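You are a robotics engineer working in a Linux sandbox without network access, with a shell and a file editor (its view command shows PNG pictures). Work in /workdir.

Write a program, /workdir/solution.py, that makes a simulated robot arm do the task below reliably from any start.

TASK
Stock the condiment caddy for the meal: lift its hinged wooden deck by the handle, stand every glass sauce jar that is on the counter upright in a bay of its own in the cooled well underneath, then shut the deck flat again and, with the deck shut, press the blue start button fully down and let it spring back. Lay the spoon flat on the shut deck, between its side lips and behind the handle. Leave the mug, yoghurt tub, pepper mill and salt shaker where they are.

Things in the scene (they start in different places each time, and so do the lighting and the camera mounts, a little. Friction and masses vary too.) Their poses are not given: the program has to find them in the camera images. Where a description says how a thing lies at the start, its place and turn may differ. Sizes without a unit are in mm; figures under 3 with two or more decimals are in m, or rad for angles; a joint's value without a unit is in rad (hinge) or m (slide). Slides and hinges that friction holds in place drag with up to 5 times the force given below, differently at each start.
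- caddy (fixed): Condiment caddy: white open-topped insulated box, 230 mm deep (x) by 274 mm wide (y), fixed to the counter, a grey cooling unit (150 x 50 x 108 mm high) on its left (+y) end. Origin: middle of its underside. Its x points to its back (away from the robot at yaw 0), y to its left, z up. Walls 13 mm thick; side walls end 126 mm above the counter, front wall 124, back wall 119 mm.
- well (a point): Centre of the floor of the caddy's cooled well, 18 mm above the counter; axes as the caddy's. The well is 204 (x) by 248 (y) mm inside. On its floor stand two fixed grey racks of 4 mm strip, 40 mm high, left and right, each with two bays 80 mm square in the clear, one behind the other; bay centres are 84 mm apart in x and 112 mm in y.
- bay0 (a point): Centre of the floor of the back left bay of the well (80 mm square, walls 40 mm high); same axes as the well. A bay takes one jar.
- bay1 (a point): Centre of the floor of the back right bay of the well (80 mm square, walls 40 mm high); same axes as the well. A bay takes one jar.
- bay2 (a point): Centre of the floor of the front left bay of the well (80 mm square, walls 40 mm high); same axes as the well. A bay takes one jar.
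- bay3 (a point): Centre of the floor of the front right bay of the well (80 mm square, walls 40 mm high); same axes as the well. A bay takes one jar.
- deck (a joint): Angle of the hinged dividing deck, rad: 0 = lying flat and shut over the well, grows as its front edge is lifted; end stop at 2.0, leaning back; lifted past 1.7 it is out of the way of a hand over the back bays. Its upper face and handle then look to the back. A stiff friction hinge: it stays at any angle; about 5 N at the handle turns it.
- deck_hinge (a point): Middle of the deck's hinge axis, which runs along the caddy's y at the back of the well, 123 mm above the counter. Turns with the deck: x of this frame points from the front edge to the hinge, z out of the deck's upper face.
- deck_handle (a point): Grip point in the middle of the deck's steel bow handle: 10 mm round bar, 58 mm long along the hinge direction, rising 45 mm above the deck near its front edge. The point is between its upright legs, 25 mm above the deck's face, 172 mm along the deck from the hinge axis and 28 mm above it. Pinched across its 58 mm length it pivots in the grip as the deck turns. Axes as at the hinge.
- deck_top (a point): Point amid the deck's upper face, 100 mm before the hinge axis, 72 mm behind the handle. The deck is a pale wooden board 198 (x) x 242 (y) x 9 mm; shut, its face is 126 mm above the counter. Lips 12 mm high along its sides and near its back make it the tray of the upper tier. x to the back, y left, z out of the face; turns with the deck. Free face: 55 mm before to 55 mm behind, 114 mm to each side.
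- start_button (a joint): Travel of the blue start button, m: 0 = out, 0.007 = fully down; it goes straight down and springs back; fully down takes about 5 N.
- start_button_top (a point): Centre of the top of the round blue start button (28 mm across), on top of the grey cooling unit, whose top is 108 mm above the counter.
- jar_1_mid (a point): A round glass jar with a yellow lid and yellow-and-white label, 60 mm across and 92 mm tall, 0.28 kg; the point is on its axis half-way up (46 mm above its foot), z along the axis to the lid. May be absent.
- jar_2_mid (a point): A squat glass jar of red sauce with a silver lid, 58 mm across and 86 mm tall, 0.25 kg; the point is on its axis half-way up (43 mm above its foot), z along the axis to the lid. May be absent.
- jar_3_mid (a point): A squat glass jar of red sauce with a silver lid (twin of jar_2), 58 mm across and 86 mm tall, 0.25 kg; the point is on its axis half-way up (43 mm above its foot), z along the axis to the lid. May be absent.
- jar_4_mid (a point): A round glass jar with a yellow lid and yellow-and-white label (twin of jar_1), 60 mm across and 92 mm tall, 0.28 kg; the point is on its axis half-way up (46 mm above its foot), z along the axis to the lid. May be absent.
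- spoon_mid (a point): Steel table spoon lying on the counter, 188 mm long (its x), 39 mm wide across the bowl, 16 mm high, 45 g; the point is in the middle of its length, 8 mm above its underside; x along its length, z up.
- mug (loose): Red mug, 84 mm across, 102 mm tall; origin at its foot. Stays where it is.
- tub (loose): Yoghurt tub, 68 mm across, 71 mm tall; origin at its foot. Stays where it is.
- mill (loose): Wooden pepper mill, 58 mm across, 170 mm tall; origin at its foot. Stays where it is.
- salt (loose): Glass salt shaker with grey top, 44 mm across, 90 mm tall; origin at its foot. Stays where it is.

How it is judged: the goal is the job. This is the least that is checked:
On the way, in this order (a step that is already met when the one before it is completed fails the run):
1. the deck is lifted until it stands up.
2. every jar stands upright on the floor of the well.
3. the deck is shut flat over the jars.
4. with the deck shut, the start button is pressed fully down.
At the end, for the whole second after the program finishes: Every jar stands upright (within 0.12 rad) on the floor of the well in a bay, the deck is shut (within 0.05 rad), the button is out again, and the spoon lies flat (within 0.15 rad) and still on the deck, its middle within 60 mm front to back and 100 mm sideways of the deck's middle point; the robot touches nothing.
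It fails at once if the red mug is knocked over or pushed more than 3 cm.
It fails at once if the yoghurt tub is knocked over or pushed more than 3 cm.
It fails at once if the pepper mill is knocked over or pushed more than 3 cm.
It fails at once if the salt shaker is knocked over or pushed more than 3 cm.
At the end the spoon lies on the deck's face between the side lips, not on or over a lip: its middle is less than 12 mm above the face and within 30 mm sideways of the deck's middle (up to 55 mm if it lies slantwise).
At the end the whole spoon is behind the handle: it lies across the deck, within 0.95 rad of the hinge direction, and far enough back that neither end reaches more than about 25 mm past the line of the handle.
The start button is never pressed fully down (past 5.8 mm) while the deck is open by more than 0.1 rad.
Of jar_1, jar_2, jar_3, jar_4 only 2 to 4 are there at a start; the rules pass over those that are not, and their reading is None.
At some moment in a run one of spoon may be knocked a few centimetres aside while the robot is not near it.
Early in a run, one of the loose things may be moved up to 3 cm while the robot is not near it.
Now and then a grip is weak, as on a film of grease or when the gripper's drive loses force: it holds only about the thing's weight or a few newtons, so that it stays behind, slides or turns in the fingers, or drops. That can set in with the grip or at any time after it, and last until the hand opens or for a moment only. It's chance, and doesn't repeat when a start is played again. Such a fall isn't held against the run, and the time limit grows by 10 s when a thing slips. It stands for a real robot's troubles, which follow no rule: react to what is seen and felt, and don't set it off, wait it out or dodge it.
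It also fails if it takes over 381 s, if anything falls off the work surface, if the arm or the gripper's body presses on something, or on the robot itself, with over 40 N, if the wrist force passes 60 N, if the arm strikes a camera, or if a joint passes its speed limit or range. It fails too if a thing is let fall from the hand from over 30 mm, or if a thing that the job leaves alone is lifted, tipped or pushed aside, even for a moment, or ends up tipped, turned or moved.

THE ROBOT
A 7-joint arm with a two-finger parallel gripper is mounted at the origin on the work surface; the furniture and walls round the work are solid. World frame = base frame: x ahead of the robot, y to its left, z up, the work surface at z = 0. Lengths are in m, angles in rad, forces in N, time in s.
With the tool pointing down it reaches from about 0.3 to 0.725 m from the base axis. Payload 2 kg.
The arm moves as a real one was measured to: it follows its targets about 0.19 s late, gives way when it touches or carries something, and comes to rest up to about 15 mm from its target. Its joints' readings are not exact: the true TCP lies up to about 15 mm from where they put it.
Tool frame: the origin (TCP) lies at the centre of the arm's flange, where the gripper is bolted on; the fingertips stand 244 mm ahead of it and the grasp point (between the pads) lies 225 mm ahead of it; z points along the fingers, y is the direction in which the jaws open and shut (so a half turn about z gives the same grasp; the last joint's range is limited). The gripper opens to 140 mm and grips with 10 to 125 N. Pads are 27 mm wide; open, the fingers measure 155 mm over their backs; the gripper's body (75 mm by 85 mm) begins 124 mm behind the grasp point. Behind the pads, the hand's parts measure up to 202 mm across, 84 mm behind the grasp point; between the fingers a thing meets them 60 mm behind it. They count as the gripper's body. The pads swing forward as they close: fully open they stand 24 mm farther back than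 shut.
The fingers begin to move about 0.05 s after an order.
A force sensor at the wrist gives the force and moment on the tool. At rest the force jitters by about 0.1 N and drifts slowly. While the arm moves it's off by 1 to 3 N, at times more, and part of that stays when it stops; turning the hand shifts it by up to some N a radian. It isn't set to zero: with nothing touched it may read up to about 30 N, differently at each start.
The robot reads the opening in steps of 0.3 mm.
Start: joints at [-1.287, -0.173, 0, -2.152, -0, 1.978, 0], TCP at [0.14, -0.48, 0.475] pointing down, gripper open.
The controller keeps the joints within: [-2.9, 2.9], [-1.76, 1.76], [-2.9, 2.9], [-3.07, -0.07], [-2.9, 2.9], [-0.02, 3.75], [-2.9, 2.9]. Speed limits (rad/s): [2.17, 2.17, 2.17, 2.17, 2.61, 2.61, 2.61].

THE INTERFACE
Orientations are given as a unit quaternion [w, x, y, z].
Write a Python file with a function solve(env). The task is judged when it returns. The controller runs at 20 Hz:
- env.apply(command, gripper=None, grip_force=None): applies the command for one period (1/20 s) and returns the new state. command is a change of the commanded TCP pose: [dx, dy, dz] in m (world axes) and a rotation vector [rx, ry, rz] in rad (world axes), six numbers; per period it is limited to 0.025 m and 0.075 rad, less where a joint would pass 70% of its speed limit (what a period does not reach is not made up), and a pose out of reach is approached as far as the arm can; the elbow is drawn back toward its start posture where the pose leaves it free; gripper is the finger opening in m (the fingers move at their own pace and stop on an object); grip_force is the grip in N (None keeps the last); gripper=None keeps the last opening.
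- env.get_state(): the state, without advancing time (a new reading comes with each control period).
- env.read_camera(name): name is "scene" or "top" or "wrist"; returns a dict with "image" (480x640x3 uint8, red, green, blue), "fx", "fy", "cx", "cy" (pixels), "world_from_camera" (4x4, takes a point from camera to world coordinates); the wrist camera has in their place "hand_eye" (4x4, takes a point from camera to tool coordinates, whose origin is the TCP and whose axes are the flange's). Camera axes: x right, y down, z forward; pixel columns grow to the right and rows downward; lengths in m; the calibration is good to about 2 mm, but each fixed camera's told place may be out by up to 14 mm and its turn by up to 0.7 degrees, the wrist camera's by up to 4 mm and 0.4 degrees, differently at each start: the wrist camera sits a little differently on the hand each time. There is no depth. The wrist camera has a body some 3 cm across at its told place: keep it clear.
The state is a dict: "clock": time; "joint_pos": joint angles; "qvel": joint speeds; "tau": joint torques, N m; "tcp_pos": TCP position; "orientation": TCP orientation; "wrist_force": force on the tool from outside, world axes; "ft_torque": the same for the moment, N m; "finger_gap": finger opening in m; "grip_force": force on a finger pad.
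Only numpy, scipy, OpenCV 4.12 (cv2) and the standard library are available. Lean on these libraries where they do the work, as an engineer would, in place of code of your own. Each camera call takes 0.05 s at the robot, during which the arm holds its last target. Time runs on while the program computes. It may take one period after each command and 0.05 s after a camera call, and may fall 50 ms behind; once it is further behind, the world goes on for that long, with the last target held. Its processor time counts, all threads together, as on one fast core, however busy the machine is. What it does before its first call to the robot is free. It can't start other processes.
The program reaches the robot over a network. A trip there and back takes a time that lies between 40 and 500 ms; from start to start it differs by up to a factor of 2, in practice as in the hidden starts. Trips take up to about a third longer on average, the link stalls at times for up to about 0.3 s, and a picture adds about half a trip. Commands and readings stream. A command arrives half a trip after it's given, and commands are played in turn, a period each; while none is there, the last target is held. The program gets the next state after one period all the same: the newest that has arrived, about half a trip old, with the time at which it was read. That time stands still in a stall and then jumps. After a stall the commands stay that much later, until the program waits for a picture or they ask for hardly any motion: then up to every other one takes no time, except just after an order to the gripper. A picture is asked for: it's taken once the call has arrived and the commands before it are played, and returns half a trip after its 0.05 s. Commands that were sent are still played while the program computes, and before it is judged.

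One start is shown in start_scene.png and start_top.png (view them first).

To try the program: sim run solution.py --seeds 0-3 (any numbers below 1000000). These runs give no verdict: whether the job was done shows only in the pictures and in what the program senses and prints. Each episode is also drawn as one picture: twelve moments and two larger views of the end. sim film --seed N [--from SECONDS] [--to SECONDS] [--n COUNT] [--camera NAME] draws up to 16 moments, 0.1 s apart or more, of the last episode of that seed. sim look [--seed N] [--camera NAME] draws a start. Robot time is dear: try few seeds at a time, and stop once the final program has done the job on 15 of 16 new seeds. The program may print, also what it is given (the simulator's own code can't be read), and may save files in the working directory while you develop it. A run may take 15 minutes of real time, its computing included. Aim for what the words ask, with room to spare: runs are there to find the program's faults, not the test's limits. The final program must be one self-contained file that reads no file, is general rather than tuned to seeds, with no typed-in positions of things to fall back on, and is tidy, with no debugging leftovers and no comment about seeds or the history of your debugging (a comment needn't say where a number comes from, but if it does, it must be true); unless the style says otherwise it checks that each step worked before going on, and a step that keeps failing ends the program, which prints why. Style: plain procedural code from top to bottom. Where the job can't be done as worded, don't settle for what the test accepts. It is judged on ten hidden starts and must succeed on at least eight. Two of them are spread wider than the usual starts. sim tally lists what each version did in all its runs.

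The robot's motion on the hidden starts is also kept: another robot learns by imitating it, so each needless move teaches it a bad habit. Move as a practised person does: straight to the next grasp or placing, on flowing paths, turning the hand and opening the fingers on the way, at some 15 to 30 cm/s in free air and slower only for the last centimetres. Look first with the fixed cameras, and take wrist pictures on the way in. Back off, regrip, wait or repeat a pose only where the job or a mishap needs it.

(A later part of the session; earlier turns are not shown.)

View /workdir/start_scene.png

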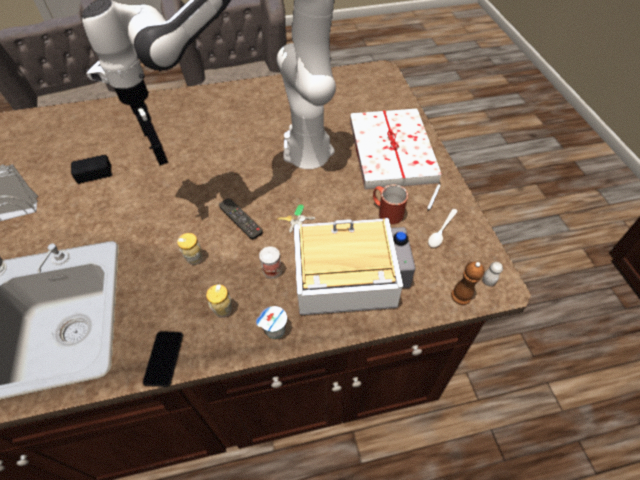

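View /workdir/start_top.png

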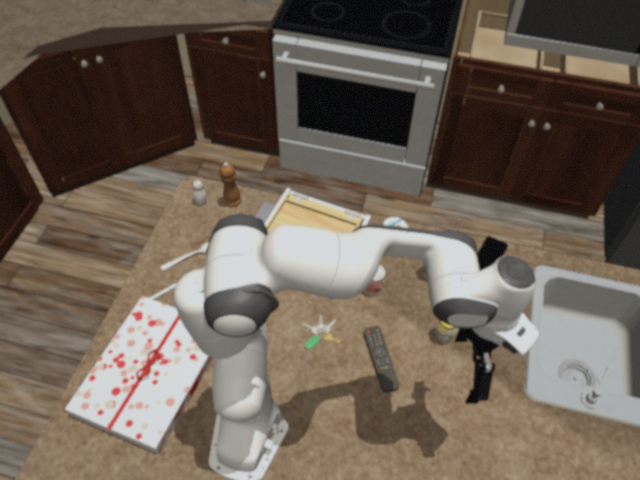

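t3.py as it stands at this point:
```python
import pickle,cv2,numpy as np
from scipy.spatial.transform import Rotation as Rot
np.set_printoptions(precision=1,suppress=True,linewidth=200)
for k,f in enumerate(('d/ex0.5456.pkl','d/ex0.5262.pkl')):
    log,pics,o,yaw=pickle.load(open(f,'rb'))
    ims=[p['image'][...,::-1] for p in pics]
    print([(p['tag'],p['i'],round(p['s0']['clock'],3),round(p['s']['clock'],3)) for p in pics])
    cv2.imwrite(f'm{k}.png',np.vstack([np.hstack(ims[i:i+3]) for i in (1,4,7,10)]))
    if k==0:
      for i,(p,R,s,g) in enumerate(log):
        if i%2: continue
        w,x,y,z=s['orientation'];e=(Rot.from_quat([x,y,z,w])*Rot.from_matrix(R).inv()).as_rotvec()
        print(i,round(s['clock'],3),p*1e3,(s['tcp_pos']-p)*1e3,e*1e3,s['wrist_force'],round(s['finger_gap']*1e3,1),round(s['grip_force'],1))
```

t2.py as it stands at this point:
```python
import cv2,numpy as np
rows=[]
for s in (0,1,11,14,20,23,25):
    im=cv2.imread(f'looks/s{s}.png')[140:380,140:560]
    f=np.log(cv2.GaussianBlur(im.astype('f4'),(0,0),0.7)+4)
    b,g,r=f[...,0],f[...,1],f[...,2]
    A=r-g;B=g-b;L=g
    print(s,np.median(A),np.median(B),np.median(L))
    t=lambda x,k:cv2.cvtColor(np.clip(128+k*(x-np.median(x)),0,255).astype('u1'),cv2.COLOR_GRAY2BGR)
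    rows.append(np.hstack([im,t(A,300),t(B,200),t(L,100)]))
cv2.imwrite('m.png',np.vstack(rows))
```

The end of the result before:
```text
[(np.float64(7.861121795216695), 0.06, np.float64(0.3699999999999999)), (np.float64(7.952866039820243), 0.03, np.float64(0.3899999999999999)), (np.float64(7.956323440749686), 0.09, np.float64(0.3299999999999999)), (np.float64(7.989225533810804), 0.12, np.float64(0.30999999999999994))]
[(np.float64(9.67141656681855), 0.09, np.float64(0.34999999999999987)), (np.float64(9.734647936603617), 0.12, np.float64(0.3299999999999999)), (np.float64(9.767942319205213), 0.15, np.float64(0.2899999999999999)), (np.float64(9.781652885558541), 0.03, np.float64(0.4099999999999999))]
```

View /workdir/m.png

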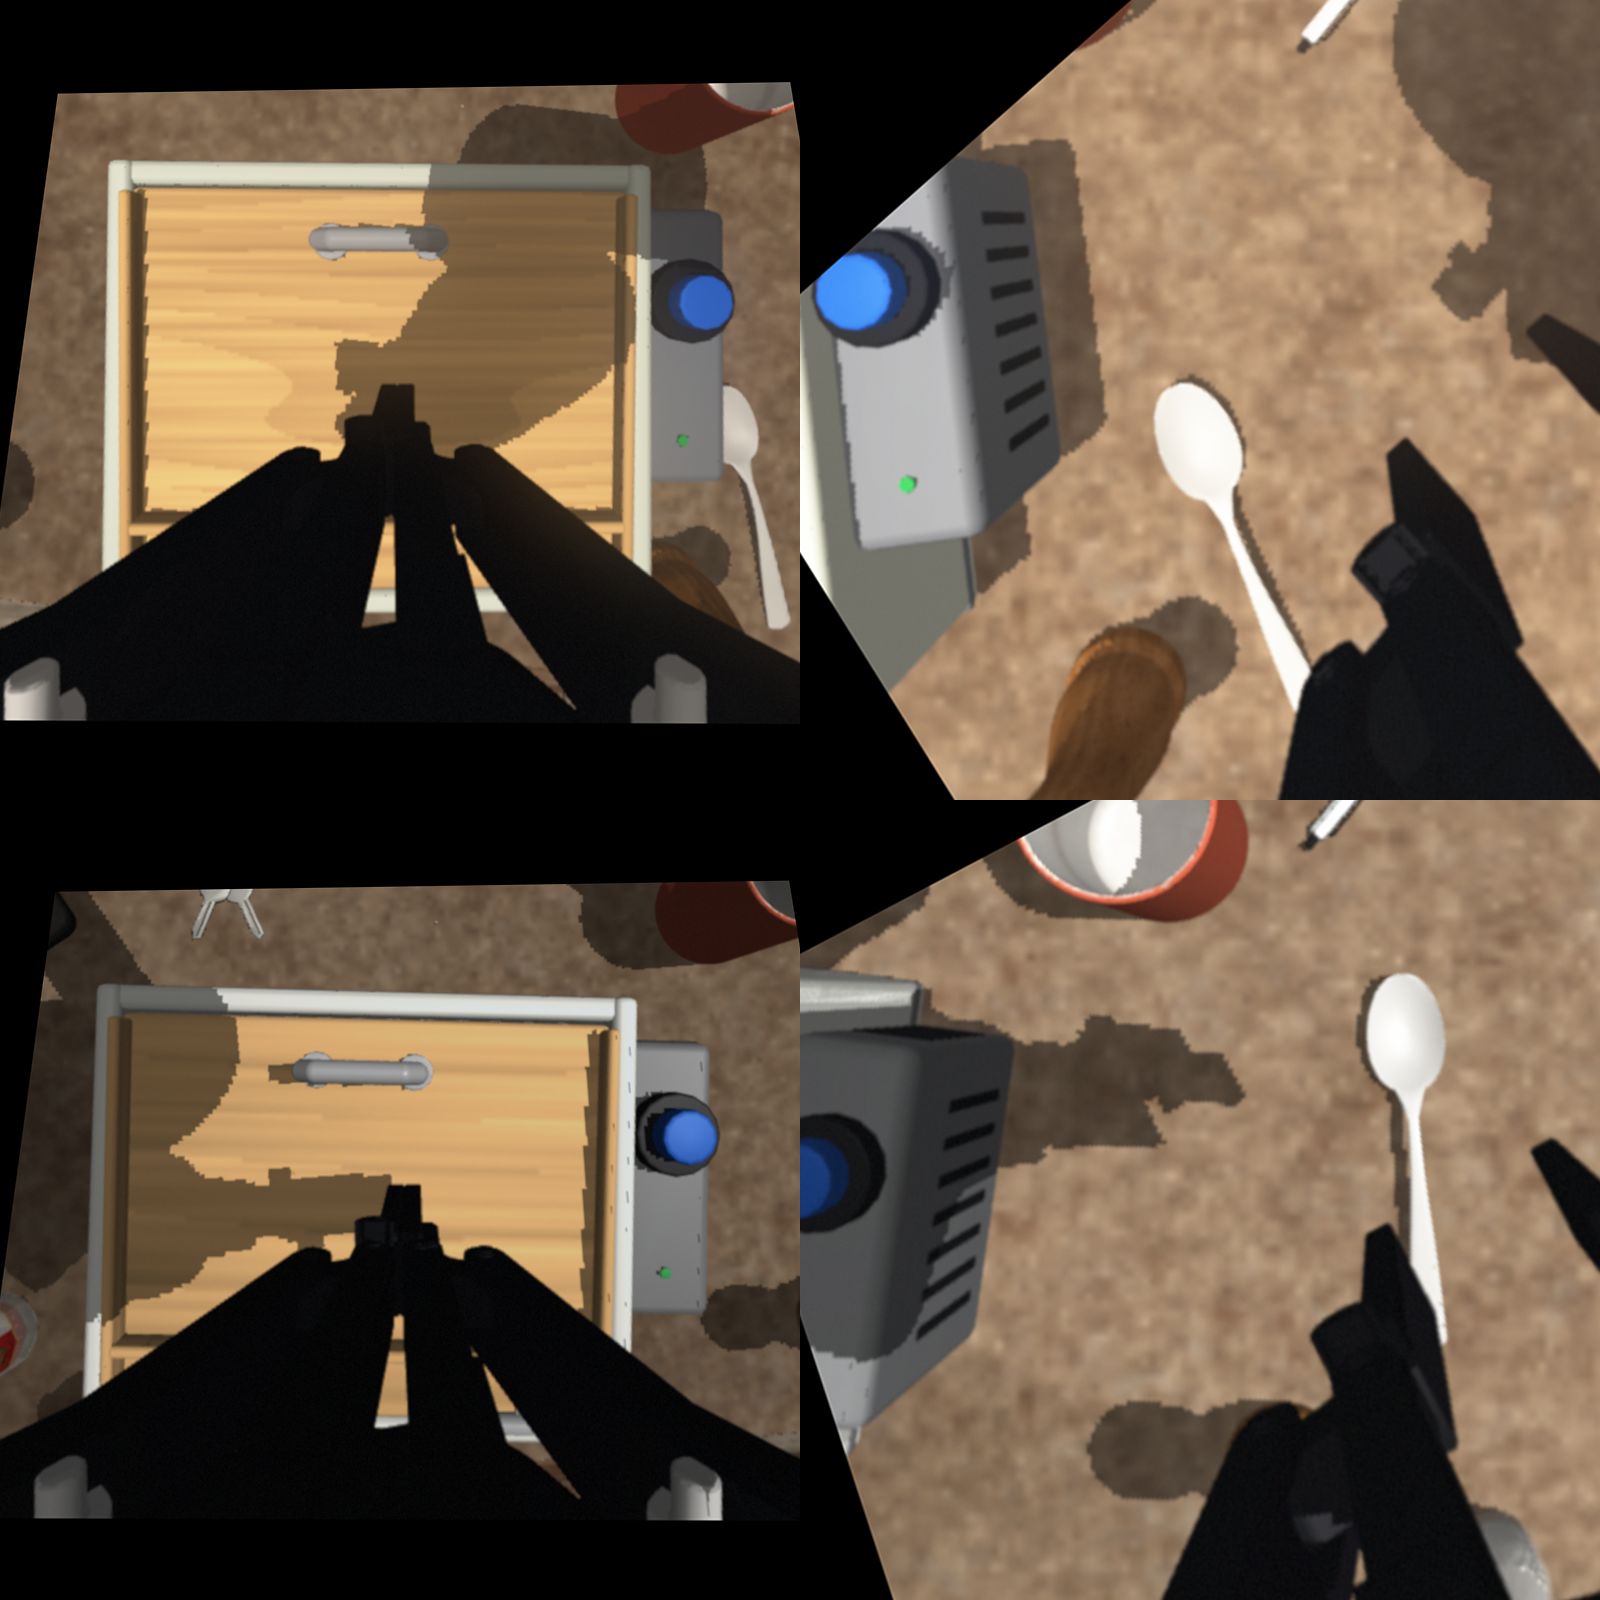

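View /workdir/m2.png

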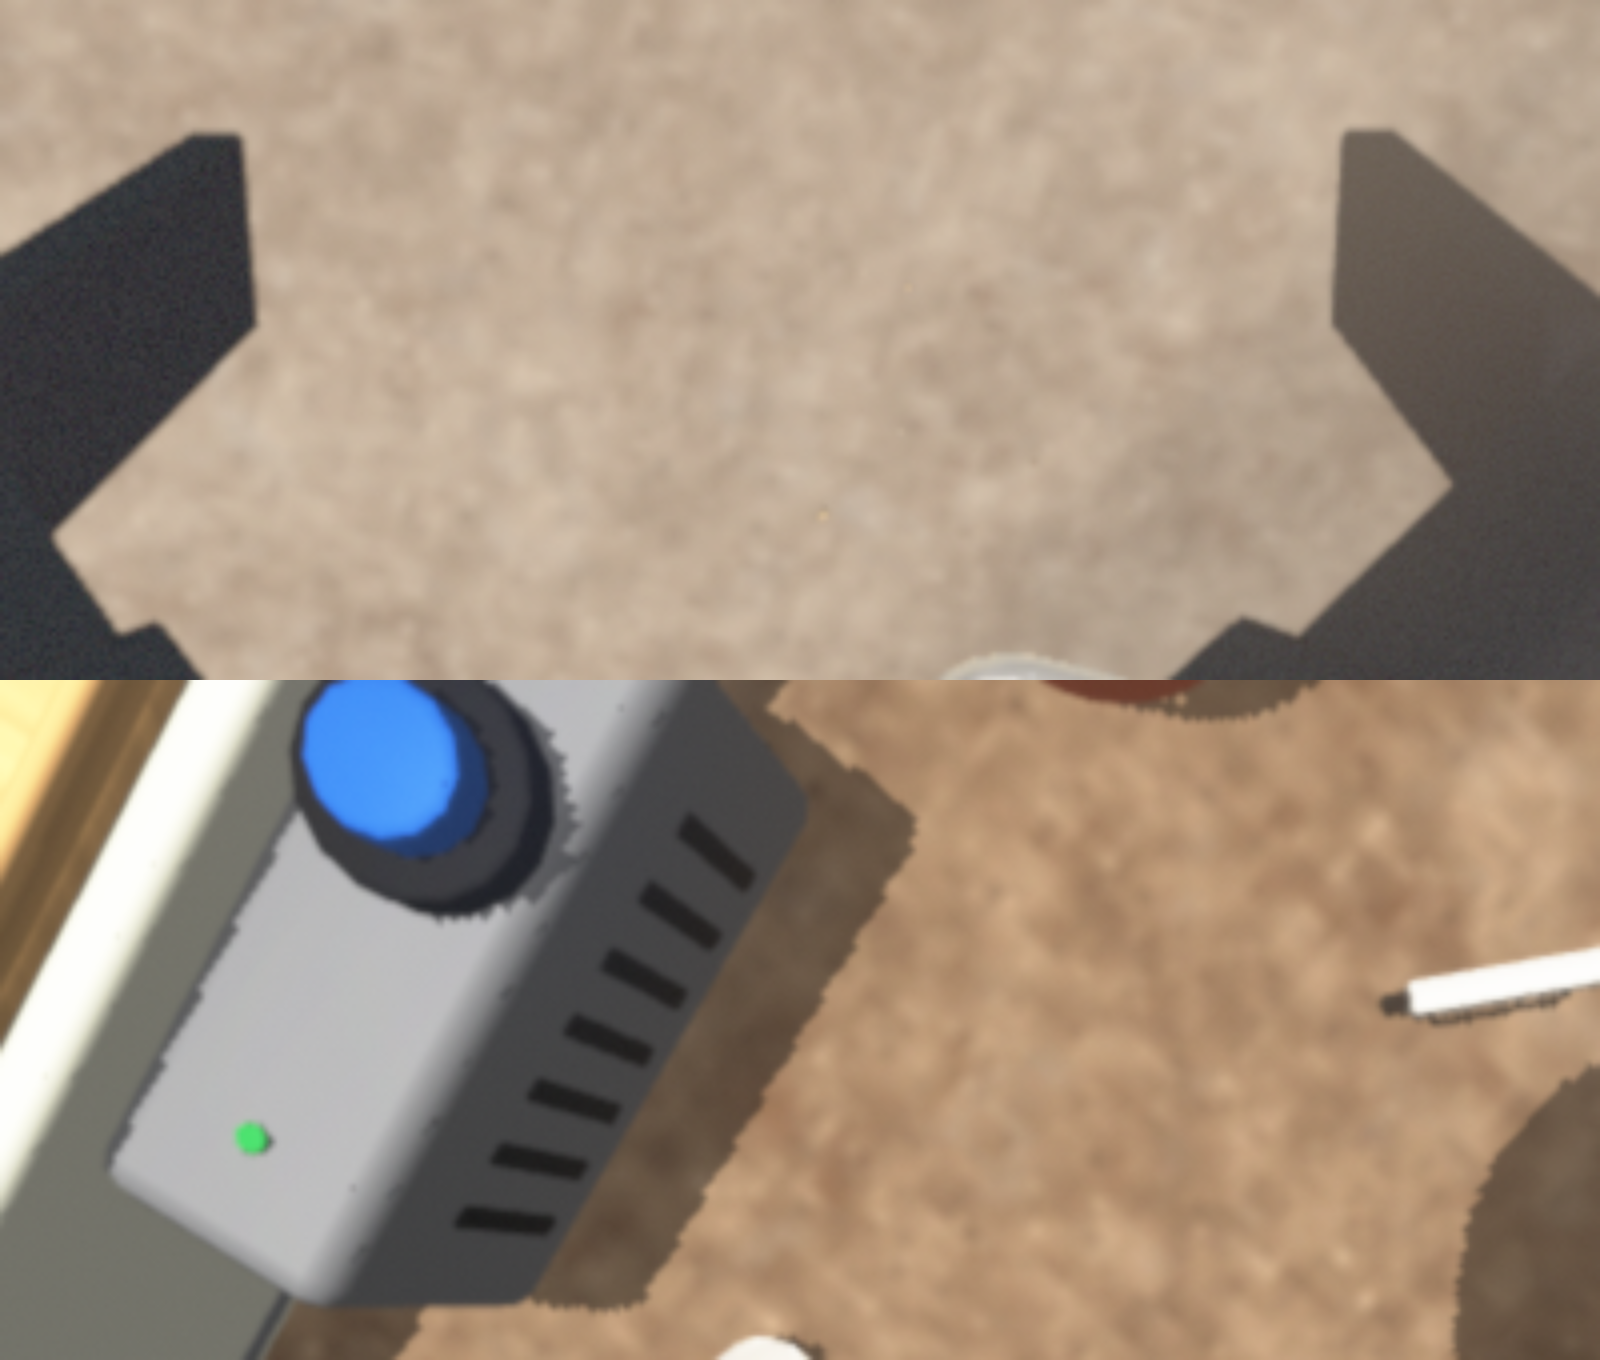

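```bash
cd /workdir; cat > a_vision.py <<'E'
"""Stock the condiment caddy: open the deck, load the jars, shut it, press start, lay the spoon on top.

Lengths are in m, angles in rad, forces in N. The scene camera gives the layout; a wrist picture on the
way in to each grasp or placing gives the target in the arm's own (slightly wrong) coordinates.
A caddy pose is [x, y, z, yaw]. Hand positions are those of the fingertips when shut.
"""
from types import SimpleNamespace

import cv2
import numpy as np
from scipy.interpolate import BSpline
from scipy.optimize import least_squares
from scipy.spatial.transform import Rotation

cv2.setNumThreads(1)

# The caddy, in its own frame.
HALF_X, HALF_Y, RIM_Z = 0.115, 0.137, 0.126
HINGE = np.array([0.097, 0.0, 0.123])
DECK_LENGTH, DECK_HALF_WIDTH, DECK_FACE = 0.198, 0.121, 0.003
BUTTON = np.array([-0.045, 0.162, 0.124])
WELL_FLOOR = 0.018
BAYS = [(-0.042, -0.056), (0.042, -0.056), (-0.042, 0.056), (0.042, 0.056)]

# Loose things: (radius, height).
SIZE = {"yellow": (0.030, 0.092), "red": (0.029, 0.086), "mug": (0.042, 0.102),
        "tub": (0.034, 0.071), "mill": (0.029, 0.170), "salt": (0.022, 0.090)}
# The spoon's outline: half width against position along it, bowl towards +x.
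SPOON_X = np.array([-94, -91, -80, -40, 0, 22, 32, 38, 48, 62, 76, 88, 94]) / 1000
SPOON_HALF_WIDTH = np.array([4, 7.5, 8, 6, 3.5, 3.5, 6, 11, 17, 19.5, 17.5, 11, 2]) / 1000
SPOON_Z = 0.009

# The robot.
TIP = 0.244
REACH_AREA = (0.20, 0.80, -0.60, 0.60)  # x and y limits of the counter that is searched
UP = np.array([0.0, 0.0, 1.0])


# ---------------------------------------------------------------- geometry

def wrap(angle, period=2 * np.pi):
    return (angle + period / 2) % period - period / 2


def ramp(value, low, high):
    """0 at low, 1 at high, clipped."""
    return np.clip((value - low) / (high - low), 0, 1)


def turn_z(yaw):
    c, s = np.cos(yaw), np.sin(yaw)
    return np.array([[c, -s, 0], [s, c, 0], [0, 0, 1]])


def to_world(pose, points):
    return np.asarray(points, float) @ turn_z(pose[3]).T + pose[:3]


def to_local(pose, points):
    return (np.asarray(points, float) - pose[:3]) @ turn_z(pose[3])


def on_deck(angle, along, side, above):
    """Caddy coordinates of a point given from the hinge: along the deck, sideways, and out of its face."""
    c, s = np.cos(angle), np.sin(angle)
    return HINGE + np.array([-along * c + above * s, side, along * s + above * c])


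def circle(centre, radius, count=36):
    """A closed level polyline, anticlockwise from above."""
    angle = np.linspace(0, 2 * np.pi, count + 1)
    return centre + radius * np.stack([np.cos(angle), np.sin(angle), 0 * angle], axis=1)


def cylinder(foot, radius, height):
    return np.vstack([circle(foot, radius, 16), circle(foot + height * UP, radius, 16)])


def box(pose, x_range, y_range, z_range):
    return to_world(pose, [(x, y, z) for x in x_range for y in y_range for z in z_range])


def caddy_solids(pose):
    return [box(pose, (-HALF_X, HALF_X), (-HALF_Y, HALF_Y), (0, RIM_Z)),
            box(pose, (-0.075, 0.075), (HALF_Y, HALF_Y + 0.050), (0, 0.108))]


def deck_corners(pose, angle):
    return to_world(pose, [on_deck(angle, along, side, DECK_FACE) for along in (0, DECK_LENGTH)
                           for side in (-DECK_HALF_WIDTH, DECK_HALF_WIDTH)])


# ---------------------------------------------------------------- pictures

def make_view(picture, world_from_camera):
    """A picture with its projection and its log colour ratios, which shadows hardly change."""
    lens = np.array([[picture["fx"], 0, picture["cx"]], [0, picture["fy"], picture["cy"]], [0, 0, 1]])
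    smooth = cv2.GaussianBlur(picture["image"].astype(np.float32), (0, 0), 0.8)
    r, g, b = cv2.split(cv2.log(smooth + 4))
    return SimpleNamespace(matrix=lens @ np.linalg.inv(world_from_camera)[:3], eye=world_from_camera[:3, 3],
                           redness=r - g, yellowness=g - b, whiteness=b - r, light=g)


def project(view, points):
    seen = points @ view.matrix[:, :3].T + view.matrix[:, 3]
    return seen[..., :2] / seen[..., 2:]


def silhouette(view, solids, grow=0):
    """Mask of the pixels covered by convex solids, each given by its corner points."""
    mask = np.zeros(view.light.shape, np.uint8)
    for corners in solids:
        hull = cv2.convexHull(project(view, corners).astype(np.float32))
        cv2.fillConvexPoly(mask, np.round(hull * 8).astype(np.int32), 1, shift=3)
    return cv2.dilate(mask, np.ones((2 * grow + 1, 2 * grow + 1), np.uint8)).astype(bool)


def plan_view(view, field, z, area, cell):
    """Resample a picture field on the level plane at height z; rows run along x, columns along y."""
    x0, x1, y0, y1 = area
    plane = np.array([[0, cell, x0], [cell, 0, y0], [0, 0, z], [0, 0, 1]])
    size = (round((y1 - y0) / cell), round((x1 - x0) / cell))
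    return cv2.warpPerspective(np.asarray(field, np.float32), view.matrix @ plane, size,
                               flags=cv2.INTER_LINEAR | cv2.WARP_INVERSE_MAP)


def peak(score, area, cell):
    """The best score of a plan view and its x, y."""
    _, best, _, (column, row) = cv2.minMaxLoc(score)
    return best, np.array([area[0] + row * cell, area[2] + column * cell])


def around(point, half):
    return point[0] - half, point[0] + half, point[1] - half, point[1] + half


def colours(view):
    """Soft masks of the colours that matter, judged against the colour of the counter."""
    red, yellow, light = view.redness[::4, ::4], view.yellowness[::4, ::4], view.light[::4, ::4]
    brown = (red > 0.08) & (red < 0.4) & (yellow > 0.08) & (yellow < 0.36) & (light > 3.9)
    red = view.redness - np.median(red[brown])
    yellow = view.yellowness - np.median(yellow[brown])
    lit = ramp(view.light, 3.2, 3.6)
    return SimpleNamespace(
        grey=ramp(red + yellow, -0.10, -0.30) * ramp(red, -0.55, -0.40) * lit,
        bright=ramp(view.light - np.median(light[brown]), -0.1, 0.2),
        yellow=ramp(yellow, 0.25, 0.60) * ramp(red, 0.22, 0.10) * lit,
        red=ramp(red, 0.12, 0.30) * ramp(yellow, 0.15, 0.05) * ramp(view.light, 2.6, 3.0),
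        blue=ramp(red, -0.35, -0.60) * ramp(yellow, -0.25, -0.40) * lit,
        wood=ramp(red, 0.06, 0.16) * ramp(yellow, 0.06, 0.18),
        deck=ramp(yellow, 0.02, 0.10) * ramp(red, 0.14, 0.08) * lit)


def fit_edges(view, outline, start, spread, reaches, hidden):
    """Fit the parameters of a model to the edges in a picture.

    outline(parameters) lists (field, polyline); seen from above, the field is high left of the line.
    Returns the parameters and the share of the visible model that lies on an edge.
    """
    def segments(parameters):
        lines = [project(view, line) for _, line in outline(parameters)]
        return (np.vstack([(line[1:] + line[:-1]) / 2 for line in lines]),
                np.vstack([line[1:] - line[:-1] for line in lines]))

    start = np.asarray(start, float)
    parameters = start
    fields = [field for field, _ in outline(start)]
    splits = np.cumsum([len(line) - 1 for _, line in outline(start)])[:-1]
    for reach in reaches:
        middle, along = segments(parameters)
        normal = along[:, ::-1] * [1, -1] / np.linalg.norm(along, axis=1, keepdims=True)
        steps = np.arange(-reach - 1.5, reach + 1.6, 0.5)
        probes = (middle[:, None] + normal[:, None] * steps[:, None]).astype(np.float32)
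        profile = np.vstack([cv2.remap(field, part, None, cv2.INTER_LINEAR)
                             for field, part in zip(fields, np.split(probes, splits))])
        blocked = cv2.remap(hidden.astype(np.uint8), probes, None, cv2.INTER_NEAREST, borderValue=1)
        rise = profile[:, 6:] - profile[:, :-6]
        rise[(blocked[:, 6:] | blocked[:, :-6]) > 0] = 0
        visible = blocked[:, len(steps) // 2] == 0
        found = visible & (rise.max(axis=1) > 0.12)
        if found.sum() < 8:
            return start, 0.0
        edge = middle + normal * steps[3:-3][rise.argmax(axis=1), None]

        def misses(p):
            return np.r_[((segments(p)[0] - edge) * normal).sum(axis=1)[found], (p - start) / spread]

        fit = least_squares(misses, parameters, x_scale=spread, loss="cauchy", f_scale=max(reach / 4, 0.7),
                            ftol=1e-3, max_nfev=12)
        parameters = fit.x
    return parameters, (np.abs(fit.fun[:found.sum()]) < 1.5).sum() / visible.sum()


def calibrate_wrist_camera(picture, gap):
    """Shift the told camera mount so that the fully open fingertips appear where they are."""
    view = make_view(picture, picture["hand_eye"])
    x, y, z = 0.0135, gap / 2, TIP - 0.024
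    edges = [((-x + 0.002, y, z), (x - 0.002, y, z), 12), ((x, y, z - 0.003), (x, y, z - 0.030), 12),
             ((-x, y + 0.005, z), (-x, y + 0.001, z), 8)]
    lines = [np.linspace(a, b, count) for a, b, count in edges]
    lines += [line[::-1] * [1, -1, 1] for line in lines]
    shade = -np.exp(view.light - 4.5)
    shift, match = fit_edges(view, lambda p: [(shade, line - p) for line in lines], np.zeros(3),
                             np.full(3, 0.004), (12, 4, 2), np.zeros(shade.shape, bool))
    hand_eye = picture["hand_eye"].copy()
    if match > 0.6 and np.linalg.norm(shift) < 0.009:
        hand_eye[:3, 3] += shift
    return hand_eye


# ---------------------------------------------------------------- finding things

def fit_caddy(view, guess, spread, reaches, hidden):
    """Refine the caddy's pose on its white outline and its blue button."""
    eye = to_local(guess, view.eye)
    top = RIM_Z - 0.003  # the rim is rounded
    x, y = HALF_X, HALF_Y
    front = 0 if eye[0] < -x else top - 0.002
    back = 0 if eye[0] > x else top - 0.007
    right = 0 if eye[1] < -y else top
    lines = [np.linspace((-x, y - 0.008, front), (-x, 0.008 - y, front), 40),
             np.linspace((0.008 - x, -y, right), (x - 0.008, -y, right), 34),
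             np.linspace((x, 0.008 - y, back), (x, y - 0.008, back), 30),
             np.linspace((-0.080, y, top), (0.006 - x, y, top), 10)][:4 if eye[1] < y else 3]
    ring = circle(BUTTON, 0.014, 24)
    blueness = view.whiteness * 0.4

    def outline(pose):
        return [(view.whiteness, to_world(pose, line)) for line in lines] + [(blueness, to_world(pose, ring))]

    return fit_edges(view, outline, guess, spread, reaches, hidden)


def find_caddy(view):
    """The pose of the shut caddy in the scene picture, or None."""
    colour, cell = colours(view), 0.003
    blue = cv2.blur(plan_view(view, colour.blue, BUTTON[2], REACH_AREA, cell), (7, 7))
    _, button = peak(blue, REACH_AREA, cell)
    deck = plan_view(view, colour.deck, RIM_Z, REACH_AREA, cell) > 0.5
    deck = cv2.morphologyEx(deck.astype(np.uint8), cv2.MORPH_CLOSE, np.ones((3, 3), np.uint8))
    contours, _ = cv2.findContours(deck, cv2.RETR_EXTERNAL, cv2.CHAIN_APPROX_SIMPLE)
    if not contours:
        return None
    boards = [cv2.minAreaRect(contour) for contour in contours if cv2.contourArea(contour) * cell ** 2 > 0.01]
    middles = [np.array([REACH_AREA[0] + row * cell, REACH_AREA[2] + column * cell]) for (column, row), _, _ in boards]
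    if not middles:
        return None
    middle = min(middles, key=lambda m: np.linalg.norm(m - button))
    yaw = wrap(np.arctan2(*(button - middle)[::-1]) - np.arctan2(BUTTON[1], BUTTON[0]))
    pose, match = fit_caddy(view, np.r_[middle, 0, yaw], np.array([0.02, 0.02, 0.001, 0.1]), (8, 4, 2),
                            np.zeros(view.light.shape, bool))
    return pose if match > 0.45 else None


def deck_angle(view, caddy):
    """The hinge angle at which the board best covers the board-coloured pixels of a scene picture."""
    colour = colours(view)
    u, v, width, height = cv2.boundingRect(silhouette(
        view, [box(caddy, (-0.12, 0.19), (-HALF_Y, HALF_Y), (0.1, 0.33))]).astype(np.uint8))
    evidence = (colour.deck * ramp(view.yellowness, 0.75, 0.62) * ramp(view.light, 3.9, 4.2) * 2 - 1
                ) * ramp(view.light, 3.3, 3.8)
    evidence = cv2.resize(evidence[v:v + height, u:u + width], None, fx=3, fy=3)
    angles = np.arange(-0.15, 2.05, 0.01)
    scores = []
    for angle in angles:
        corners = (project(view, deck_corners(caddy, angle))[[0, 1, 3, 2]] - (u, v)) * 3 + 1
        mask = cv2.fillConvexPoly(np.zeros(evidence.shape, np.uint8), np.round(corners * 8).astype(np.int32), 1, shift=3)
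        scores.append(cv2.mean(evidence, mask)[0] * cv2.countNonZero(mask))
    return angles[np.argmax(scores)]


def disc_mean(view, field, z, radius, area, cell):
    """For each place of a plan view, the mean of a field over a level disc there."""
    steps = np.arange(-np.ceil(radius / cell), np.ceil(radius / cell) + 1)
    disc = ramp(np.hypot(*np.meshgrid(steps, steps)), radius / cell + 0.5, radius / cell - 0.5).astype(np.float32)
    return cv2.filter2D(plan_view(view, field, z, area, cell), -1, disc / disc.sum())


def find_things(view, caddy, area=REACH_AREA):
    """The upright things on the counter, as a list of (kind, foot)."""
    colour, cell = colours(view), 0.003
    free = ~silhouette(view, caddy_solids(caddy))
    things = []

    def disc(field, z, radius):
        return disc_mean(view, field * free, z, radius, area, cell)

    def spot(field, z, radius):
        inner, outer = disc(field, z, radius), disc(field, z, radius * 1.3)
        return inner, (outer * 1.69 - inner) / 0.69

    def take(kind, score, least, count=1):
        for _ in range(count):
            best, place = peak(score, area, cell)
            if best < least:
                break
            things.append((kind, np.r_[place, 0.0], best))
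            cv2.circle(score, cv2.minMaxLoc(score)[3], round(0.05 / cell), 0, -1)

    def clear_of(kinds, z):
        solids = [cylinder(foot, *SIZE[kind]) for kind, foot, _ in things if kind in kinds]
        return 1 - plan_view(view, silhouette(view, solids), z, area, cell)

    # Each score multiplies the evidence at several heights, so that all parts have to be there.
    take("mill", disc(colour.wood, 0.01, 0.027) * disc(colour.wood, 0.07, 0.020) * disc(colour.wood, 0.135, 0.027), 0.2)
    inside, rim = spot(colour.grey, 0.102, 0.036)
    take("mug", inside * (1 - rim) * disc(colour.red, 0.03, 0.042), 0.08)
    inside, rim = spot(colour.grey + colour.blue, 0.071, 0.034)
    take("tub", inside * (1 - rim) * ramp(disc(colour.blue, 0.071, 0.034), 0.01, 0.05), 0.25)
    inside, rim = spot(colour.yellow, 0.092, 0.029)
    take("yellow", inside - 0.6 * rim, 0.35, 2)
    inside, rim = spot(colour.grey, 0.086, 0.028)
    sauce = ramp(disc(colour.red, 0.04, 0.029), 0.0, 0.05)
    take("red", (inside - 0.7 * rim) * sauce * clear_of(("mug", "tub"), 0.086), 0.42, 2)
    behind = silhouette(view, [cylinder(foot, *SIZE[kind]) for kind, foot, _ in things], 1)
    glass = np.where(behind, 0.5 * colour.wood + 0.6 * colour.grey * colour.wood, colour.grey)
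    column = sum(disc(glass, z, 0.020) for z in (0.005, 0.04, 0.075)) / 3
    halo = sum(disc(colour.grey * ~behind, z, 0.045) for z in (0.0, 0.09)) / 2
    take("salt", (column - 0.8 * halo) * ramp(disc(colour.bright * colour.grey, 0.075, 0.020), 0.0, 0.15), 0.3)
    return things
E
cat > t5.py <<'E'
import pickle,time
exec(open('a_vision.py').read())
np.set_printoptions(precision=4,suppress=True,linewidth=200)
def Tm(s):
    w,x,y,z=s['orientation'];M=np.eye(4);M[:3,:3]=Rotation.from_quat([x,y,z,w]).as_matrix();M[:3,3]=s['tcp_pos'];return M
for f in ('d/ex0.5456.pkl','d/ex0.5262.pkl'):
    log,pics,o,yaw=pickle.load(open(f,'rb'))
    t=time.time();v=make_view(pics[0],pics[0]['world_from_camera']);c=find_caddy(v);print(c,time.time()-t,deck_angle(v,c),time.time()-t)
    he=calibrate_wrist_camera(pics[1],0.14);print('he',he[:3,3]-pics[1]['hand_eye'][:3,3])
    for i in (2,3,5,7,8,11):
        t=time.time();v=make_view(pics[i],Tm(pics[i]['s'])@he)
        hid=cv2.dilate((v.light<3.5).astype('u1'),np.ones((5,5)))>0
        print(i,fit_caddy(v,c,np.array([.02,.02,.01,.05]),(30,8,3),hid),time.time()-t)
    f0=log[125][2]['wrist_force'][2]
    print([ (round(l[2]['tcp_pos'][2]-.244-.126,4),round(l[2]['wrist_force'][2]-f0,1)) for l in log[135:175]])
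cam=pickle.load(open('d/ex0.5456.pkl','rb'))[1][0]
cam2=pickle.load(open('d/ex0.5262.pkl','rb'))[1][0]
ims=[]
for s in range(30):
    p=dict(cam2);im=cv2.imread(f'looks/s{s}.png');p['image']=im[...,::-1].copy()
    v=make_view(p,p['world_from_camera']);c=find_caddy(v)
    if c is None: print(s,'none');ims.append(im[140:380,140:560]);continue
    t=time.time();th=find_things(v,c);t=time.time()-t
    print(s,c,round(deck_angle(v,c),2),[(k,round(b,2)) for k,_,b in th],round(t,2))
    for k,foot,b in th:
        cv2.polylines(im,[cv2.convexHull(project(v,cylinder(foot,*SIZE[k])).astype('i4'))],True,dict(yellow=(0,255,255),red=(0,0,255)).get(k,(0,255,0)))
    ims.append(im[140:380,140:560])
cv2.imwrite('m.png',np.vstack([np.hstack(ims[i:i+5]) for i in range(0,30,5)]))
E
python3 t5.py
```

View /workdir/m.png

```text
[ 0.5382  0.0185 -0.0045  0.136 ] 0.03387451171875 -0.049999999999999906 0.0763552188873291
he [0. 0. 0.]
2 (array([0.5462, 0.0097, 0.0037, 0.1465]), np.float64(0.8795180722891566)) 0.01516580581665039
3 (array([0.5436, 0.0052, 0.0041, 0.1367]), np.float64(0.8735632183908046)) 0.01933431625366211
5 (array([0.5432, 0.0064, 0.0043, 0.1332]), np.float64(0.8526315789473684)) 0.013827800750732422
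7 (array([0.5427, 0.0053, 0.0017, 0.1285]), np.float64(0.7735849056603774)) 0.013844728469848633
8 (array([0.5436, 0.0082, 0.0011, 0.1302]), np.float64(0.8627450980392157)) 0.016472578048706055
11 (array([0.5404, 0.0014, 0.0014, 0.1318]), np.float64(0.7567567567567568)) 0.016539812088012695
[(np.float64(0.0274), np.float64(0.4)), (np.float64(0.0268), np.float64(0.5)), (np.float64(0.026), np.float64(0.1)), (np.float64(0.025), np.float64(0.0)), (np.float64(0.0245), np.float64(0.7)), (np.float64(0.0231), np.float64(0.5)), (np.float64(0.0223), np.float64(0.1)), (np.float64(0.0213), np.float64(-0.3)), (np.float64(0.0203), np.float64(-0.7)), (np.float64(0.0194), np.float64(-0.5)), (np.float64(0.0182), np.float64(0.0)), (np.float64(0.0175), np.float64(0.5)), (np.float64(0.0163), np.float64(0.8)), (np.float64(0.0153), np.float64(0.2)), (np.float64(0.0143), np.float64(0.2)), (np.float64(0.0136), np.float64(-0.1)), (np.float64(0.0123), np.float64(0.1)), (np.float64(0.0113), np.float64(-0.2)), (np.float64(0.0103), np.float64(0.1)), (np.float64(0.0093), np.float64(0.0)), (np.float64(0.0082), np.float64(-0.3)), (np.float64(0.0075), np.float64(-0.5)), (np.float64(0.0062), np.float64(-0.1)), (np.float64(0.0054), np.float64(3.7)), (np.float64(0.0051), np.float64(2.8)), (np.float64(0.0051), np.float64(3.0)), (np.float64(0.0051), np.float64(3.5)), (np.float64(0.005), np.float64(3.8)), (np.float64(0.0049), np.float64(4.5)), (np.float64(0.0047), np.float64(3.9)), (np.float64(0.0044), np.float64(4.4)), (np.float64(0.004), np.float64(4.4)), (np.float64(0.0033), np.float64(4.4)), (np.float64(0.0027), np.float64(4.9)), (np.float64(0.0023), np.float64(8.4)), (np.float64(0.0023), np.float64(8.5)), (np.float64(0.0023), np.float64(8.7)), (np.float64(0.0023), np.float64(8.6)), (np.float64(0.0023), np.float64(9.4)), (np.float64(0.0023), np.float64(9.7))]
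[ 0.5195 -0.0041  0.0003 -0.1229] 0.025635480880737305 -0.09999999999999995 0.05613851547241211
he [0. 0. 0.]
2 (array([ 0.5381, -0.0196,  0.004 , -0.1218]), np.float64(0.8292682926829268)) 0.012534379959106445
3 (array([ 0.5352, -0.0245,  0.0039, -0.1304]), np.float64(0.7926829268292683)) 0.013755559921264648
5 (array([ 0.5354, -0.0226,  0.0041, -0.1293]), np.float64(0.7671232876712328)) 0.015890836715698242
7 (array([ 0.5338, -0.0227,  0.0025, -0.1309]), np.float64(0.8421052631578947)) 0.014625072479248047
8 (array([ 0.5366, -0.0083, -0.0746, -0.1328]), np.float64(0.6229508196721312)) 0.015773773193359375
11 (array([ 0.5322, -0.0277, -0.0009, -0.1317]), np.float64(0.972972972972973)) 0.014809131622314453
[(np.float64(0.0264), np.float64(0.5)), (np.float64(0.0255), np.float64(0.2)), (np.float64(0.0246), np.float64(0.1)), (np.float64(0.0237), np.float64(-0.0)), (np.float64(0.023), np.float64(-0.2)), (np.float64(0.0219), np.float64(0.1)), (np.float64(0.0218), np.float64(-0.1)), (np.float64(0.0218), np.float64(-0.1)), (np.float64(0.0189), np.float64(-0.1)), (np.float64(0.018), np.float64(-0.4)), (np.float64(0.0172), np.float64(-0.0)), (np.float64(0.0159), np.float64(-0.4)), (np.float64(0.0153), np.float64(-0.3)), (np.float64(0.0146), np.float64(0.3)), (np.float64(0.0138), np.float64(0.6)), (np.float64(0.013), np.float64(-0.3)), (np.float64(0.0122), np.float64(-0.2)), (np.float64(0.0113), np.float64(-0.1)), (np.float64(0.0103), np.float64(0.2)), (np.float64(0.0092), np.float64(-0.6)), (np.float64(0.0083), np.float64(-0.0)), (np.float64(0.0074), np.float64(-0.1)), (np.float64(0.0062), np.float64(0.1)), (np.float64(0.0052), np.float64(-0.0)), (np.float64(0.0045), np.float64(5.7)), (np.float64(0.0045), np.float64(4.6)), (np.float64(0.0045), np.float64(4.3)), (np.float64(0.0045), np.float64(4.4)), (np.float64(0.0045), np.float64(4.7)), (np.float64(0.0044), np.float64(5.7)), (np.float64(0.0044), np.float64(6.2)), (np.float64(0.0044), np.float64(6.9)), (np.float64(0.0044), np.float64(7.0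)), (np.float64(0.0044), np.float64(7.1)), (np.float64(0.0044), np.float64(7.1)), (np.float64(0.0044), np.float64(7.3)), (np.float64(0.0044), np.float64(7.2)), (np.float64(0.0044), np.float64(7.3)), (np.float64(0.0044), np.float64(7.2)), (np.float64(0.0044), np.float64(7.5))]
0 [ 0.5501 -0.0104  0.015  -0.1216] -0.15 [('mill', 0.36), ('mug', 0.52), ('tub', 0.46), ('red', 0.73), ('red', 0.72), ('salt', 0.68)] 0.07
1 [0.502  0.     0.0036 0.1621] -0.05 [('mill', 0.75), ('mug', 0.47), ('tub', 0.47), ('red', 0.54), ('salt', 0.68)] 0.07
2 [ 0.5196 -0.0039  0.0003 -0.1217] -0.1 [('mill', 0.71), ('mug', 0.64), ('tub', 0.44), ('red', 0.69), ('red', 0.68), ('salt', 0.67)] 0.08
3 [ 0.5149 -0.0359 -0.0146  0.0311] -0.15 [('mill', 0.65), ('mug', 0.61), ('tub', 0.46), ('yellow', 0.37), ('red', 0.71), ('red', 0.52), ('salt', 0.61)] 0.08
4 [ 0.5203 -0.006   0.     -0.1404] 1.96 [('mill', 0.35), ('mug', 0.54), ('tub', 0.46), ('red', 0.7), ('salt', 0.58)] 0.08
5 [ 0.5391 -0.0103  0.0193 -0.0308] 2.04 [('mill', 0.78), ('mug', 0.6), ('tub', 0.45), ('red', 0.72), ('red', 0.45), ('salt', 0.66)] 0.08
6 none
7 [ 0.5405  0.0208  0.0125 -0.0563] 0.06 [('mill', 0.43), ('mug', 0.32), ('tub', 0.46), ('red', 0.71), ('salt', 0.68)] 0.07
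8 none
9 [ 0.5644 -0.0049 -0.0092  0.0428] 0.13 [('mill', 0.8), ('mug', 0.51), ('tub', 0.45), ('red', 0.74), ('red', 0.7), ('salt', 0.66)] 0.07
10 [ 0.5406 -0.0277  0.0227 -0.1262] -0.15 [('mill', 0.72), ('mug', 0.53), ('tub', 0.43), ('red', 0.47), ('salt', 0.68)] 0.07
11 [ 0.5165 -0.0294 -0.     -0.1419] 0.1 [('mill', 0.75), ('mug', 0.52), ('tub', 0.52), ('yellow', 0.4), ('yellow', 0.38), ('red', 0.64), ('red', 0.63), ('salt', 0.67)] 0.08
12 [ 0.5256  0.0227 -0.0199 -0.1084] -0.02 [('mill', 0.71), ('mug', 0.39), ('tub', 0.48), ('yellow', 0.41), ('yellow', 0.39), ('red', 0.76), ('red', 0.76), ('salt', 0.45)] 0.08
13 [ 0.5519  0.0156  0.0119 -0.1185] 0.12 [('mill', 0.77), ('mug', 0.58), ('tub', 0.44), ('red', 0.71), ('red', 0.68), ('salt', 0.69)] 0.08
14 [ 0.5296 -0.0225  0.0051  0.1396] -0.06 [('mug', 0.47), ('tub', 0.47), ('red', 0.65), ('red', 0.45), ('salt', 0.68)] 0.09
15 [ 0.5422  0.0085  0.0179 -0.1534] -0.06 [('mill', 0.77), ('mug', 0.51), ('tub', 0.44), ('yellow', 0.36), ('red', 0.67), ('red', 0.66), ('salt', 0.63)] 0.08
16 [ 0.5458 -0.0064 -0.0004 -0.0279] 0.01 [('mill', 0.74), ('mug', 0.62), ('tub', 0.48), ('yellow', 0.36), ('yellow', 0.35), ('red', 0.75), ('red', 0.73), ('salt', 0.67)] 0.07
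17 [ 0.5239 -0.0329  0.0052  0.0086] -0.03 [('mill', 0.76), ('mug', 0.62), ('tub', 0.46), ('red', 0.71), ('red', 0.44), ('salt', 0.6)] 0.08
18 [ 0.5269 -0.0127 -0.0133 -0.0931] 0.02 [('mug', 0.41), ('tub', 0.48), ('red', 0.76), ('red', 0.47), ('salt', 0.66)] 0.09
19 [ 0.5263  0.004  -0.0122 -0.0912] -0.03 [('mill', 0.75), ('mug', 0.54), ('tub', 0.46), ('red', 0.78), ('red', 0.54), ('salt', 0.68)] 0.08
20 [ 0.5068 -0.0161  0.0314  0.0591] 0.11 [('mill', 0.82), ('mug', 0.58), ('tub', 0.45), ('red', 0.7), ('red', 0.65), ('salt', 0.42)] 0.08
21 [ 0.5243 -0.0209 -0.0003 -0.1142] 1.94 [('mill', 0.76), ('mug', 0.6), ('tub', 0.48), ('red', 0.71), ('red', 0.67), ('salt', 0.67)] 0.08
22 none
23 [ 0.5336 -0.0077  0.0069 -0.1011] 0.08 [('mill', 0.29), ('mug', 0.57), ('tub', 0.44), ('red', 0.44), ('red', 0.42), ('salt', 0.66)] 0.08
24 [ 0.5149 -0.0064  0.0054  0.0187] 0.01 [('mill', 0.75), ('mug', 0.49), ('tub', 0.45), ('red', 0.67), ('red', 0.67), ('salt', 0.68)] 0.09
25 [ 0.5214 -0.0595  0.0121  0.0155] -0.03 [('mill', 0.83), ('mug', 0.52), ('tub', 0.56), ('yellow', 0.41), ('yellow', 0.41), ('red', 0.65), ('red', 0.62), ('salt', 0.69)] 0.08
26 [ 0.5415 -0.0171  0.0126  0.0462] 1.82 [('mill', 0.78), ('mug', 0.6), ('tub', 0.45), ('red', 0.67), ('red', 0.65), ('salt', 0.69)] 0.08
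27 [ 0.5188 -0.0217  0.0003 -0.0915] -0.12 [('mill', 0.78), ('mug', 0.56), ('tub', 0.47), ('red', 0.68), ('red', 0.66), ('salt', 0.68)] 0.08
28 [ 0.5207  0.0132  0.0121 -0.113 ] 0.09 [('mill', 0.45), ('mug', 0.37), ('tub', 0.48), ('red', 0.7), ('salt', 0.59)] 0.08
29 [ 0.5006  0.0033 -0.0238 -0.0596] -0.06 [('mill', 0.71), ('mug', 0.54), ('tub', 0.47), ('red', 0.8), ('red', 0.79), ('salt', 0.67)] 0.08
```

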